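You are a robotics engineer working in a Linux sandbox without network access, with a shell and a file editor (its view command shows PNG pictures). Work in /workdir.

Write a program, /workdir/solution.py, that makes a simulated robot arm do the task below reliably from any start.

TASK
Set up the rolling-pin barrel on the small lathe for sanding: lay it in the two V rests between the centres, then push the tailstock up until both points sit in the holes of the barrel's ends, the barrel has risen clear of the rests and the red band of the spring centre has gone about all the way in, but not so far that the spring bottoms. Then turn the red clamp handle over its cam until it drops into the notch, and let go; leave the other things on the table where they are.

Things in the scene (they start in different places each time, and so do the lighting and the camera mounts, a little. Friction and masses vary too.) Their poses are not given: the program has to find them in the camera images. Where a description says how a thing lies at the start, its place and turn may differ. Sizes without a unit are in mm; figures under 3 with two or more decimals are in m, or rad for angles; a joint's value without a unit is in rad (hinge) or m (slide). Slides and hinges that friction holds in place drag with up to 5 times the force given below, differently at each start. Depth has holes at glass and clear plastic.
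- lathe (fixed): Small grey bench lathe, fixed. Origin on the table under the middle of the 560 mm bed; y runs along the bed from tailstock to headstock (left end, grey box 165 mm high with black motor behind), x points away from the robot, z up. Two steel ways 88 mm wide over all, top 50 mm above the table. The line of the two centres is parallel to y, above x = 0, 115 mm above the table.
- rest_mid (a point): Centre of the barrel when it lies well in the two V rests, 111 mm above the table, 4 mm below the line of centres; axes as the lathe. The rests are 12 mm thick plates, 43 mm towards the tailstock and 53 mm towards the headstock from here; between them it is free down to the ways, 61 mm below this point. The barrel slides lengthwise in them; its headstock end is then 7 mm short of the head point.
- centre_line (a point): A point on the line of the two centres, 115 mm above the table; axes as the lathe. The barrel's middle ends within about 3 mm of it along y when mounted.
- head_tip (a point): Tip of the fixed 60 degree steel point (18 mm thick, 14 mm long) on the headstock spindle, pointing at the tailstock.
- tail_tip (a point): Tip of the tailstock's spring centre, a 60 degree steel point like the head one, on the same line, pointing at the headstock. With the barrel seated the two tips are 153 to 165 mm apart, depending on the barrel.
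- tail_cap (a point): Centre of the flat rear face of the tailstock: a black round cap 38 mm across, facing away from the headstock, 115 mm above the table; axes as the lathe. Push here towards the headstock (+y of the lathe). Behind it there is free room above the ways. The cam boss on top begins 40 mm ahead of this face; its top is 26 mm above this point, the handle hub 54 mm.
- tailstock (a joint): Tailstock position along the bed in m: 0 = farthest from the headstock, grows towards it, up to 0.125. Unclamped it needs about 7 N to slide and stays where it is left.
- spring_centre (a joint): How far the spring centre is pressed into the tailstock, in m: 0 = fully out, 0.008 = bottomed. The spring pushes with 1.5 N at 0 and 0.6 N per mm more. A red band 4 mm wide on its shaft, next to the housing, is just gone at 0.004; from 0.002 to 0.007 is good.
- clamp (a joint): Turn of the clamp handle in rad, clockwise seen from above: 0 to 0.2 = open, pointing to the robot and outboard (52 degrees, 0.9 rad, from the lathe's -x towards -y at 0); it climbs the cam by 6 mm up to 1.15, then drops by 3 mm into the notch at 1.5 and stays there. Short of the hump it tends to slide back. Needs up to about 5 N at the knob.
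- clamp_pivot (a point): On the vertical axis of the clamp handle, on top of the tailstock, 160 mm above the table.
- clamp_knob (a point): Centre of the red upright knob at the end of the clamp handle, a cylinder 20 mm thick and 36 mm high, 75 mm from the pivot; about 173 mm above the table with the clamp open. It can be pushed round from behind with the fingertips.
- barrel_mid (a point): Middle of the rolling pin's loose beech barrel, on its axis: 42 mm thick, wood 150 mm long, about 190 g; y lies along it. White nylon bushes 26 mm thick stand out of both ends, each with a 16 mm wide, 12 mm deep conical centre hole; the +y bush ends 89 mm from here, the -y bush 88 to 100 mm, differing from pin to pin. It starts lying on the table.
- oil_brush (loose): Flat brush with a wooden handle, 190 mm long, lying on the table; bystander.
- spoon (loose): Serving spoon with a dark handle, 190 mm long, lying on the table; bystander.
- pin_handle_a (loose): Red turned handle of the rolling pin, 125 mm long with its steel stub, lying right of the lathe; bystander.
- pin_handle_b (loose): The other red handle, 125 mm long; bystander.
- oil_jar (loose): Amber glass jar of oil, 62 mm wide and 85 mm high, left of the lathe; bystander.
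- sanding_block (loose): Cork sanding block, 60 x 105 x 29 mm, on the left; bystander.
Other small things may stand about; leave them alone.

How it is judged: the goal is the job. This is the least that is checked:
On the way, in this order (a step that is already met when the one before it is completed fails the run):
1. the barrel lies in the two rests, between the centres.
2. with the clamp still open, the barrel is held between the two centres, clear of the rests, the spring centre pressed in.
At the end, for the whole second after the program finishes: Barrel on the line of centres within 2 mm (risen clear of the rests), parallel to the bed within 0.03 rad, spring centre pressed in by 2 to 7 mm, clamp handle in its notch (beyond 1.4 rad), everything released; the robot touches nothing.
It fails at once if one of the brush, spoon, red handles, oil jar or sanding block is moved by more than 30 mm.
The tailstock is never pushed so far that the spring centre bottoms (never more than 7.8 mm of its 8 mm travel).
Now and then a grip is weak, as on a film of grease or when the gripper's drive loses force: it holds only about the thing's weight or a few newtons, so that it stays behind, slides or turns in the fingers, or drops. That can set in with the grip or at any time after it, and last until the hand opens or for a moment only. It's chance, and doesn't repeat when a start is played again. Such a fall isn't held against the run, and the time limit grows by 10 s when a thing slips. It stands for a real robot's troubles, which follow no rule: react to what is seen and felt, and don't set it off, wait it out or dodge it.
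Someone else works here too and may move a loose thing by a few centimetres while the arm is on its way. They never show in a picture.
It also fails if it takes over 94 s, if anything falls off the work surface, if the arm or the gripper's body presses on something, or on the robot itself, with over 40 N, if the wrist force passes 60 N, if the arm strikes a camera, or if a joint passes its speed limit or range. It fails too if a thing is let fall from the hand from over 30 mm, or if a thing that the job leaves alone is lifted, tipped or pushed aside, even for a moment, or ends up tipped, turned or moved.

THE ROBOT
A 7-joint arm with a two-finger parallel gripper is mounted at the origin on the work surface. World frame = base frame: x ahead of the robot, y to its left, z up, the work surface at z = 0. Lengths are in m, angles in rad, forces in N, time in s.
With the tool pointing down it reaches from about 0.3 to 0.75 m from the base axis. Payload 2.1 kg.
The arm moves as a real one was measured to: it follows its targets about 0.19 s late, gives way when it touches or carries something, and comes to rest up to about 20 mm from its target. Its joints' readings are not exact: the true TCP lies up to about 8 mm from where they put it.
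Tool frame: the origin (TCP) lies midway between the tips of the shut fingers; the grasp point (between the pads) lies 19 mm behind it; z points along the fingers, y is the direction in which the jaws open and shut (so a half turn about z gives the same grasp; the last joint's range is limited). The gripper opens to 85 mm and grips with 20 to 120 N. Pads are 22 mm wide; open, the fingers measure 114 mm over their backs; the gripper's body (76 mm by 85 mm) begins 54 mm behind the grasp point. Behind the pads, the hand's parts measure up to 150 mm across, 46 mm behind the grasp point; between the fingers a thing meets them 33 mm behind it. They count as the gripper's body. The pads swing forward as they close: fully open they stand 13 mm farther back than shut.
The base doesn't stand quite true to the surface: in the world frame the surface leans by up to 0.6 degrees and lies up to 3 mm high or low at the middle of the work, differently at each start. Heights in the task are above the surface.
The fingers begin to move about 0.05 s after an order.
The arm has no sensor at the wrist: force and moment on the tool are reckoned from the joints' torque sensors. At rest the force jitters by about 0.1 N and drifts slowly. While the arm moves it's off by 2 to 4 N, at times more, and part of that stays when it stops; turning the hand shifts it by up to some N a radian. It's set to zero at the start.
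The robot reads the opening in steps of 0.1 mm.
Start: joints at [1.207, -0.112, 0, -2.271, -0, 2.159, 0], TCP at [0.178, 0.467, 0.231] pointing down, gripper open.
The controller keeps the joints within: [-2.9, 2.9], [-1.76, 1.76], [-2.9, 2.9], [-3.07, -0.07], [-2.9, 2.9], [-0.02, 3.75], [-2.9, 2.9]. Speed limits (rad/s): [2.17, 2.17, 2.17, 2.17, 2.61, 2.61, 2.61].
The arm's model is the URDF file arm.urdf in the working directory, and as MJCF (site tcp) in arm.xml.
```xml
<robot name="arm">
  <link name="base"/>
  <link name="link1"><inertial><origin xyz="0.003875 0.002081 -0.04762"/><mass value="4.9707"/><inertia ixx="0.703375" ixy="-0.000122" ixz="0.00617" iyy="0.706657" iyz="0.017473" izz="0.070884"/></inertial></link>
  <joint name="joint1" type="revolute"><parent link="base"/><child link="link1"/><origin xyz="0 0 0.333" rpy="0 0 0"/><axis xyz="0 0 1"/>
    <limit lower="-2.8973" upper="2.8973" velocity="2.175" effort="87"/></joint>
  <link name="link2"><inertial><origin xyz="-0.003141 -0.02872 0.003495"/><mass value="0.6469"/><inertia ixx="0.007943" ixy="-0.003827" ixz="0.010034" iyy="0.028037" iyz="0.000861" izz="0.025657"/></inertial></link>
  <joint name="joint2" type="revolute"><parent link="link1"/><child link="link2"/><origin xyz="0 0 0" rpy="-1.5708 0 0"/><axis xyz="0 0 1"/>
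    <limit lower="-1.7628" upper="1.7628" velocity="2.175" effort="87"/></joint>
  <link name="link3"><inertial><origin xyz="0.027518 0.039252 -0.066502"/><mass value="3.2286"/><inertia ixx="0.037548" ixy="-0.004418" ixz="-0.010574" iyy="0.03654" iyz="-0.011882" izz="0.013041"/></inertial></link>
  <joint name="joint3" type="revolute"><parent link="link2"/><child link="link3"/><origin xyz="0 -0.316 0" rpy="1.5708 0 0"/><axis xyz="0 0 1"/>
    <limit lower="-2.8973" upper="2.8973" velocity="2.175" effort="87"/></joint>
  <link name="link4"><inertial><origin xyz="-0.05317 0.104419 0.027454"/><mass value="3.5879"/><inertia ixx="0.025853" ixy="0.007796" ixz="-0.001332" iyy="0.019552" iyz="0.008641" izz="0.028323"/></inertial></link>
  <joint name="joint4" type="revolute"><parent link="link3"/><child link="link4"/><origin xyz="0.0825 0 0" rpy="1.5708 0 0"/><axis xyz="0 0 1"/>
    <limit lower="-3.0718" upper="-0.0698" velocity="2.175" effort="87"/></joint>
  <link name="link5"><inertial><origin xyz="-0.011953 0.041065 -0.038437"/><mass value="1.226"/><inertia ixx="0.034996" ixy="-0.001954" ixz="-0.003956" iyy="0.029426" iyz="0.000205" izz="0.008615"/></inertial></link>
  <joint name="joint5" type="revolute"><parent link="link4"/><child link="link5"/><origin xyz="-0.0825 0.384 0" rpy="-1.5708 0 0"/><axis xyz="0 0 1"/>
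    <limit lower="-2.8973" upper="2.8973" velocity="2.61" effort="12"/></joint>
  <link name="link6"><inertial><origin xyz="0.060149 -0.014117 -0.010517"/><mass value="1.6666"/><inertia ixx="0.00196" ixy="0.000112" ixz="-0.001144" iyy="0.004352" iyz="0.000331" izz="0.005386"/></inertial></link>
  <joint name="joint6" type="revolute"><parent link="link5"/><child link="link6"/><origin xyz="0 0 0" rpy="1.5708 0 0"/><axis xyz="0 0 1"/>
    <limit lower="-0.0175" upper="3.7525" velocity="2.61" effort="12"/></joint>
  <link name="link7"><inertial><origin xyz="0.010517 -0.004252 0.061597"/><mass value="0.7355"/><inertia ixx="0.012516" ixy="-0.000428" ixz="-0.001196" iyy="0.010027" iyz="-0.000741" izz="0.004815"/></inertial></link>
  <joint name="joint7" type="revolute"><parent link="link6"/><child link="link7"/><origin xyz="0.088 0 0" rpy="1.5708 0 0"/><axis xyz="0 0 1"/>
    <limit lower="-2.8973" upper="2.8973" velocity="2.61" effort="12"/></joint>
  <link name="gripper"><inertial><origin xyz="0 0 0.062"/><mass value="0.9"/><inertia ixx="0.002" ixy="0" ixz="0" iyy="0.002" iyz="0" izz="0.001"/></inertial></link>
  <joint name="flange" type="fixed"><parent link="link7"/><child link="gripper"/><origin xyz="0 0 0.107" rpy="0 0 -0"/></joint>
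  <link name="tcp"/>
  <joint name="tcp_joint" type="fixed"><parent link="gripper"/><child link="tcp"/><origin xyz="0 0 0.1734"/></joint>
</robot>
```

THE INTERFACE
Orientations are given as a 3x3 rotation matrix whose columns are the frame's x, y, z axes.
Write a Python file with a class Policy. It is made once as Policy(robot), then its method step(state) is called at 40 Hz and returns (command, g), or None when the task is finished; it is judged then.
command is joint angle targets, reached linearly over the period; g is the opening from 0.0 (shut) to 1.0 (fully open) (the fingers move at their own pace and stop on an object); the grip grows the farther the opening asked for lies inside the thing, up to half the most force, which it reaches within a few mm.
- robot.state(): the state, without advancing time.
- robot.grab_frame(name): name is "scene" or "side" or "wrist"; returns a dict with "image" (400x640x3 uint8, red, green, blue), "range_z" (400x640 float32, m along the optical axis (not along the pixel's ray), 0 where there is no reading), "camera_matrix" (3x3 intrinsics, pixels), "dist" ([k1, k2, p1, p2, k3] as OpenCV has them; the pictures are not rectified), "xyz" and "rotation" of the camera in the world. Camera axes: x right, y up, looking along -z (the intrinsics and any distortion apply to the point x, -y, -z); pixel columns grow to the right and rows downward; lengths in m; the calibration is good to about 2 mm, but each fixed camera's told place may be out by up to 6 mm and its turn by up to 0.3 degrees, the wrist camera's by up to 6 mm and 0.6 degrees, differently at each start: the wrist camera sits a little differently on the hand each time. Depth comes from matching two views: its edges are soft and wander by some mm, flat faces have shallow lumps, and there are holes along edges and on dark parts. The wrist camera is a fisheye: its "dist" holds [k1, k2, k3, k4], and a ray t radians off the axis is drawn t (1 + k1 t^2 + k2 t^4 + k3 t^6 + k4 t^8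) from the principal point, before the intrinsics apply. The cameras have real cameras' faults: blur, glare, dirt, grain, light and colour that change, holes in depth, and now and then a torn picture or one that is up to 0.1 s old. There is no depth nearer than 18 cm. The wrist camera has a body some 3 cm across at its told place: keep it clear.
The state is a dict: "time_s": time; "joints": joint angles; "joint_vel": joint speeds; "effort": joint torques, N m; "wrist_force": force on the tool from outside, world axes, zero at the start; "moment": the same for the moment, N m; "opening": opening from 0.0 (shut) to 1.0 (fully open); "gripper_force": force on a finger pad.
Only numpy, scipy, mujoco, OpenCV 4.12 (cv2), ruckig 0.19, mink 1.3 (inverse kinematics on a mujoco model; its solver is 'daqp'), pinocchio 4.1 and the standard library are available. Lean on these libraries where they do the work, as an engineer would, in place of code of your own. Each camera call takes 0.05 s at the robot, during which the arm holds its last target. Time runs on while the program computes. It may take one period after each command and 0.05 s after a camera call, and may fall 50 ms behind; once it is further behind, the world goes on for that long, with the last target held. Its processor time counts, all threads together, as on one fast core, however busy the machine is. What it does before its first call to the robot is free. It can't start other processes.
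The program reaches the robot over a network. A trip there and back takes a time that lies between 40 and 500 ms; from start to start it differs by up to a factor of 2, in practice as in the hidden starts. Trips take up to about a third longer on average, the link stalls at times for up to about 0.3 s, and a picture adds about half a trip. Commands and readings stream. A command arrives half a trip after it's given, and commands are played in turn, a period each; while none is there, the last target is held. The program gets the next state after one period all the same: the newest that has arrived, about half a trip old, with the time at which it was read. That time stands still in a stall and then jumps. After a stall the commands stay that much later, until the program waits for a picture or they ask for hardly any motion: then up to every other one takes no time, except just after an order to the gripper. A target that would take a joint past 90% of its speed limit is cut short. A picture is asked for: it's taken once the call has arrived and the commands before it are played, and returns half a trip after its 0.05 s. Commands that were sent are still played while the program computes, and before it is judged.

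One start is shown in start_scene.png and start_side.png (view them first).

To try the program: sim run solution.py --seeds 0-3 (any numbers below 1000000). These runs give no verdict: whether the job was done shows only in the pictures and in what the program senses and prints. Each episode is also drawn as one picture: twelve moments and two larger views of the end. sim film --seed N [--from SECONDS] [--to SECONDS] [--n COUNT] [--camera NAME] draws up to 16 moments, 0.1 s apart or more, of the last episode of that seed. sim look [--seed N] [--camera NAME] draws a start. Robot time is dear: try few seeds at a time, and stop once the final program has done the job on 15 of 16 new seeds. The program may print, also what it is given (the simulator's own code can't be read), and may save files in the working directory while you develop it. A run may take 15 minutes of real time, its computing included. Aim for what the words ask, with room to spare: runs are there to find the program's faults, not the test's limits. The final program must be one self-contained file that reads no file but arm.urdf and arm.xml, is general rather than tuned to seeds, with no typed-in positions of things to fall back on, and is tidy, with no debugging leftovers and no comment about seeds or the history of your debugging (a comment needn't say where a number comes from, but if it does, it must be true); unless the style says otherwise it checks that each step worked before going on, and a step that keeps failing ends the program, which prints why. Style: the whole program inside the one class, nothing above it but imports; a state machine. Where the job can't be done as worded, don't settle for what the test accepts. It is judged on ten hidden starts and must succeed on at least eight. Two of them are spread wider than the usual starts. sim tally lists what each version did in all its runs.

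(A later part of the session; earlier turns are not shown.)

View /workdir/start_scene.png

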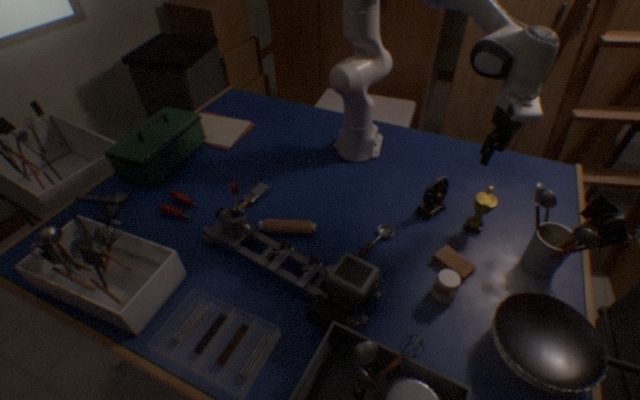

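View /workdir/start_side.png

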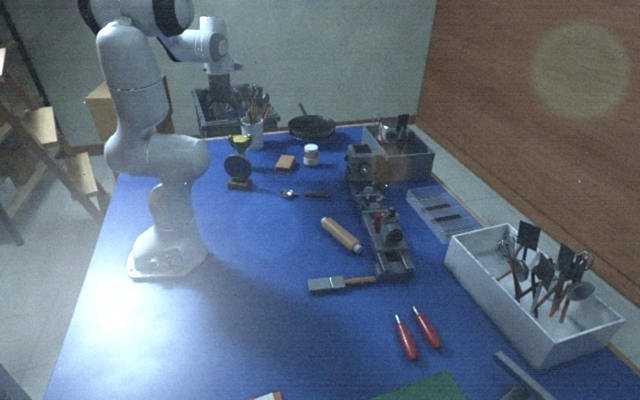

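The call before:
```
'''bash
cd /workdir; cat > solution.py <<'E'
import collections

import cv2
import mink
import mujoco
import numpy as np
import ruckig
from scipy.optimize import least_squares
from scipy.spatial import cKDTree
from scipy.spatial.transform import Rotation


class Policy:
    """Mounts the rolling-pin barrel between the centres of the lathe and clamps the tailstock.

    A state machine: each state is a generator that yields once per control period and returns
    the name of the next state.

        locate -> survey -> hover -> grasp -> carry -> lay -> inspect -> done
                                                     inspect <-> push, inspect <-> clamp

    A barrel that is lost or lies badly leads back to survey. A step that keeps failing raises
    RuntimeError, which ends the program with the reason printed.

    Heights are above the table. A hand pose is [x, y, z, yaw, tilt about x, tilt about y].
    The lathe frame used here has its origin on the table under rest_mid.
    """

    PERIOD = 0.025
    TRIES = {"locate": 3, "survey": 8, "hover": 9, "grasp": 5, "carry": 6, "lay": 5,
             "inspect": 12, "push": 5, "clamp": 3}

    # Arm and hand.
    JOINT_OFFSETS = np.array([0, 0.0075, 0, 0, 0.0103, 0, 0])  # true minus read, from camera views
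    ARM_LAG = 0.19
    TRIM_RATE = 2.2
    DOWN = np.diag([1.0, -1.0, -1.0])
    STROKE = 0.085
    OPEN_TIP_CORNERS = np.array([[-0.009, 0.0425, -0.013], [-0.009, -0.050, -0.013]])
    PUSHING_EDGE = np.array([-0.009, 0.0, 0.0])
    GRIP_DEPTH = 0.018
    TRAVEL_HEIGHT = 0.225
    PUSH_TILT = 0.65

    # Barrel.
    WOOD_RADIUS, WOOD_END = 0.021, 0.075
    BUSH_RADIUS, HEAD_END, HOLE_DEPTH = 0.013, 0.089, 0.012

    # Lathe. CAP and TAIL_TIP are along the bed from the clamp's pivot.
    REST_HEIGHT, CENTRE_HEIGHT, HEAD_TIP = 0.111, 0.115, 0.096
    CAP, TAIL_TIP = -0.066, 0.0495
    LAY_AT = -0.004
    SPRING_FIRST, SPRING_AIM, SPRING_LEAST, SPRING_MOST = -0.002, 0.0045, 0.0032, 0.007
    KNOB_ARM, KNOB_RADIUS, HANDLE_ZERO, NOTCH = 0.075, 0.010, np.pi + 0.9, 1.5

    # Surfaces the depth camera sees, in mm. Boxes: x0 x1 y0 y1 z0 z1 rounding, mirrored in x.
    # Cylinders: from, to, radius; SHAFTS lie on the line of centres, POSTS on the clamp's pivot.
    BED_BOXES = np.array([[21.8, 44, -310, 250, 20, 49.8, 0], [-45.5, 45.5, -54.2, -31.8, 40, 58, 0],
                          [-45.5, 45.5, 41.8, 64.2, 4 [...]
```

```text
   (look 230 ms)   (look 149 ms)   (match 4278 ms)[ 0.625  0.081 -0.15   0.   ]
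   (look 145 ms)   (fit 144 ms)   (h 14 ms)True [ 627.5542   78.3261 -137.0409 -183.5881] [-2.7814 -0.3099  1.5968] 2.8628728927297953 0.10047546073294757
   (find 103 ms)(array([ 0.3958, -0.1966,  0.0204]), array([ 0.7639,  0.6453, -0.0005]))
(array([0.7315, 0.2489, 0.0871]), array([ 0.1487,  0.9889, -0.0064]))
(array([ 0.3873, -0.1998,  0.0198]), array([0.7605, 0.6493, 0.0087]))
   (ends 6 ms)0.0970000000000007 (array([ 0.3956, -0.1968,  0.0204]), array([ 0.7639,  0.6453, -0.0005]))
   (plan 14 ms)(array([ 0.3956, -0.1968,  0.0024,  0.7014, -0.0003,  0.0004]), 0.085)
   (look 25 ms)   (fit 100 ms)   (h 7 ms)True [ 627.4906   78.2915 -136.8081 -183.3164] [-2.7842 -0.3088  1.5987] 2.869792426876294 0.10517431854501305
   (find 56 ms)(array([ 0.3956, -0.1967,  0.0206]), array([-0.7665, -0.6423, -0.0026]))
   (ends 7 ms)0.09600000000000067 (array([ 0.3963, -0.1961,  0.0206]), array([0.7665, 0.6423, 0.0026]))
   (plan 13 ms)(array([ 0.3964, -0.1961,  0.0026,  0.6975,  0.0017, -0.002 ]), 0.085)
   (look 18 ms)   (fit 139 ms)   (h 6 ms)True [ 627.0797   74.1488 -137.3064 -183.5508] [-1.8844  3.7256  3.2156] 0.5187885613514853 0.10871239873646645
   (find 49 ms)(array([ 0.4061, -0.1908,  0.0204]), array([-0.769 , -0.6393,  0.0024]))
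   (ends 8 ms)0.088 (array([ 0.4051, -0.1917,  0.0204]), array([-0.769 , -0.6393,  0.0024]))
   (plan 12 ms)(array([ 0.4051, -0.1917,  0.0024,  0.6935, -0.0015,  0.0018]), 0.085)
   (look 18 ms)   (fit 99 ms)   (h 8 ms)True [ 629.918    74.4643 -136.9643 -183.4706] [-0.9361  3.3419  5.0784] -0.10878969629954383 0.18940531122058762
   (find 50 ms)(array([ 0.3999, -0.1988,  0.0206]), array([ 0.7652,  0.6438, -0.0021]))
   (ends 7 ms)0.1 (array([ 0.3989, -0.1997,  0.0206]), array([ 0.7652,  0.6438, -0.0021]))
   (plan 12 ms)(array([ 0.3988, -0.1997,  0.0026,  0.6995, -0.0014,  0.0016]), 0.085)
   (look 13 ms)   (fit 166 ms)   (h 2 ms)True [ 627.2645   77.3543 -138.1223 -180.8062] [-0.9361  3.3419  5.0784] -0.5726748841652918 None
   (find 32 ms)(array([ 0.3965, -0.1964,  0.0205]), array([-0.7617, -0.648 ,  0.0016]))
   (ends 7 ms)0.09440000000000062 (array([ 0.3962, -0.1966,  0.0205]), array([ 0.7617,  0.648 , -0.0016]))
   (plan 18 ms)(array([ 0.3962, -0.1966,  0.0025,  0.7049, -0.001 ,  0.0012]), 0.085)
   (look 15 ms)   (fit 140 ms)   (h 7 ms)True [ 625.5639   72.7684 -139.8487 -183.9007] [-0.9361  3.3419  5.0784] -1.7553815702553432 0.11092410589360273
   (find 35 ms)(array([ 0.3897, -0.2043,  0.0206]), array([-0.7696, -0.6385, -0.0028]))
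   (ends 6 ms)0.09660000000000069 (array([ 0.3933, -0.2014,  0.0206]), array([0.7696, 0.6385, 0.0028]))
   (plan 12 ms)(array([ 0.3933, -0.2014,  0.0026,  0.6925,  0.0018, -0.0022]), 0.085)
   (look 12 ms)   (fit 93 ms)   (h 2 ms)True [ 626.6438   72.1162 -135.7738 -182.6197] [-0.9361  3.3419  5.0784] -0.8310339814100176 None
   (find 30 ms)(array([ 0.3975, -0.1991,  0.0205]), array([ 0.7622,  0.6473, -0.0018]))
   (look 12 ms)   (fit 100 ms)   (h 8 ms)True [ 631.0556   74.9911 -142.5436 -183.6945] [-0.9361  3.3419  5.0784] 0.07772715790133056 0.1119241876967486
   (find 91 ms)None
   (look 12 ms)   (fit 115 ms)   (h 9 ms)True [ 631.6418   74.4614 -143.7071 -183.3125] [-0.9361  3.3419  5.0784] 1.0642204664655375 0.2528828203320758
   (find 87 ms)None
[[  nan 255.5   nan 253.5]
 [  nan 255.5   nan 253.5]
 [  nan 256.5 426.5 253.5]
 [265.5 256.5 428.5 253.5]]
   (pp 2 ms)[ 0.5919 -0.1998  0.1096 -1.7145  0.6433 -0.0931] [[-0.114  -0.9897  0.0867]
 [-0.7879  0.1432  0.5989]
 [-0.6052 -0.     -0.7961]] [-0.5509  0.6019 -0.     -1.6502  0.6256  1.8915  0.8504]
   (look 168 ms)   (look 91 ms)   (match 3145 ms)[0.619 0.135 0.12  0.   ]
   (look 93 ms)   (fit 102 ms)   (h 7 ms)True [ 615.0932  131.7138  142.2486 -186.1762] [-2.4767 -1.0517  1.0168] -0.14862816609811924 0.17832403068794092
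   (find 43 ms)(array([ 0.4587, -0.0523,  0.0204]), array([ 0.9274,  0.3741, -0.001 ]))
(array([0.6856, 0.3281, 0.0823]), array([-0.0945,  0.9945, -0.0449]))
(array([ 0.4565, -0.0462,  0.0196]), array([-0.9027, -0.4301, -0.0139]))
   (ends 6 ms)0.088 (array([ 0.4595, -0.052 ,  0.0204]), array([ 0.9274,  0.3741, -0.001 ]))
   (plan 12 ms)(array([ 0.4595, -0.052 ,  0.0024,  0.3835, -0.0004,  0.0009]), 0.085)
   (look 17 ms)   (fit 114 ms)   (h 10 ms)True [ 614.8993  131.9009  142.5169 -186.3142] [-2.4691 -1.0521  1.0119] -0.13809588074470414 0.17467785296734006
   (find 44 ms)(array([ 0.4588, -0.052 ,  0.0205]), array([-0.9279, -0.3728, -0.0019]))
   (ends 6 ms)0.088 (array([ 0.4595, -0.0517,  0.0205]), array([0.9279, 0.3728, 0.0019]))
   (plan 14 ms)(array([ 0.4595, -0.0517,  0.0025,  0.382 ,  0.0007, -0.0018]), 0.085)
   (look 27 ms)   (fit 149 ms)   (h 7 ms)True [ 614.4544  132.1924  141.8993 -186.7512] [-1.2008 -2.2018  3.106 ] -2.6525211110078883 0.18334622770944567
   (find 62 ms)(array([ 0.4576, -0.0512,  0.0205]), array([ 0.9246,  0.3811, -0.002 ]))
   (ends 9 ms)0.088 (array([ 0.4588, -0.0508,  0.0205]), array([ 0.9246,  0.3811, -0.002 ]))
   (plan 14 ms)(array([ 0.4587, -0.0508,  0.0025,  0.3909, -0.0008,  0.0019]), 0.085)
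   (look 19 ms)   (fit 97 ms)   (h 11 ms)True [ 616.5487  132.292   142.9855 -186.1599] [-1.2016 -2.1802  3.1062] -2.901736354184059 0.1802737230390128
   (find 49 ms)(array([ 0.4605, -0.0512,  0.0205]), array([-0.9239, -0.3827,  0.0005]))
   (ends 7 ms)0.08960000000000048 (array([ 0.4626, -0.0503,  0.0205]), array([ 0.9239,  0.3827, -0.0005]))
   (plan 12 ms)(array([ 0.4626, -0.0503,  0.0025,  0.3927, -0.0002,  0.0004]), 0.085)
   (look 11 ms)   (fit 84 ms)   (h 6 ms)True [ 616.22    134.8758  138.0932 -186.879 ] [-1.2016 -2.1802  3.1062] -2.6063546850134123 0.18662763599083623
   (find 28 ms)(array([ 0.4601, -0.0486,  0.0205]), array([-0.9228, -0.3853,  0.0001]))
   (ends 6 ms)0.08880000000000046 (array([ 0.4612, -0.0482,  0.0205]), array([ 0.9228,  0.3853, -0.0001]))
   (plan 11 ms)(array([ 0.4612, -0.0482,  0.0025,  0.3956, -0.    ,  0.0001]), 0.085)
   (look 11 ms)   (fit 74 ms)   (h 1 ms)True [ 613.5615  132.0625  135.3663 -186.3464] [-1.2016 -2.1802  3.1062] -2.3529235528800263 None
   (find 28 ms)(array([ 0.4576, -0.0504,  0.0205]), array([0.9238, 0.3828, 0.0014]))
   (ends 5 ms)0.08800000000000044 (array([ 0.4568, -0.0507,  0.0204]), array([0.9238, 0.3828, 0.0014]))
   (plan 11 ms)(array([ 0.4569, -0.0507,  0.0024,  0.3928,  0.0006, -0.0013]), 0.085)
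   (look 10 ms)   (fit 80 ms)   (h 1 ms)True [ 614.0458  132.1514  139.0565 -186.8236] [-1.2016 -2.1802  3.1062] -2.7244682859514646 None
   (find 27 ms)(array([ 0.4597, -0.0506,  0.0204]), array([-0.9266, -0.3761,  0.0016]))
   (look 11 ms)   (fit 97 ms)   (h 9 ms)True [ 615.9041  132.6897  140.7778 -186.2073] [-1.2016 -2.1802  3.1062] -1.6068226054339607 0.17925026052749207
   (find 56 ms)(array([ 0.7798, -0.2965,  0.0456]), array([ 0.0588, -0.9494, -0.3084]))
   (look 11 ms)   (fit 85 ms)   (h 10 ms)True [ 617.3984  132.5167  139.6117 -186.2718] [-1.2016 -2.1802  3.1062] -1.8479839717323865 0.42670581111293815
   (find 52 ms)(array([0.7851, 0.2529, 0.0641]), array([ 0.0052, -0.0584,  0.9983]))
[[  nan   nan 417.5 252.5]
 [  nan   nan 417.5 252.5]
 [256.5 254.5   nan   nan]
 [256.5 254.5 417.5 252.5]]
   (pp 3 ms)[ 0.656  -0.142   0.1096 -1.4312  0.6437  0.0905] [[ 0.1108 -0.9903 -0.0842]
 [-0.7883 -0.1392  0.5993]
 [-0.6052  0.     -0.7961]] [-0.4215  0.8441  0.     -1.2349  0.5413  1.677   0.8388]
```

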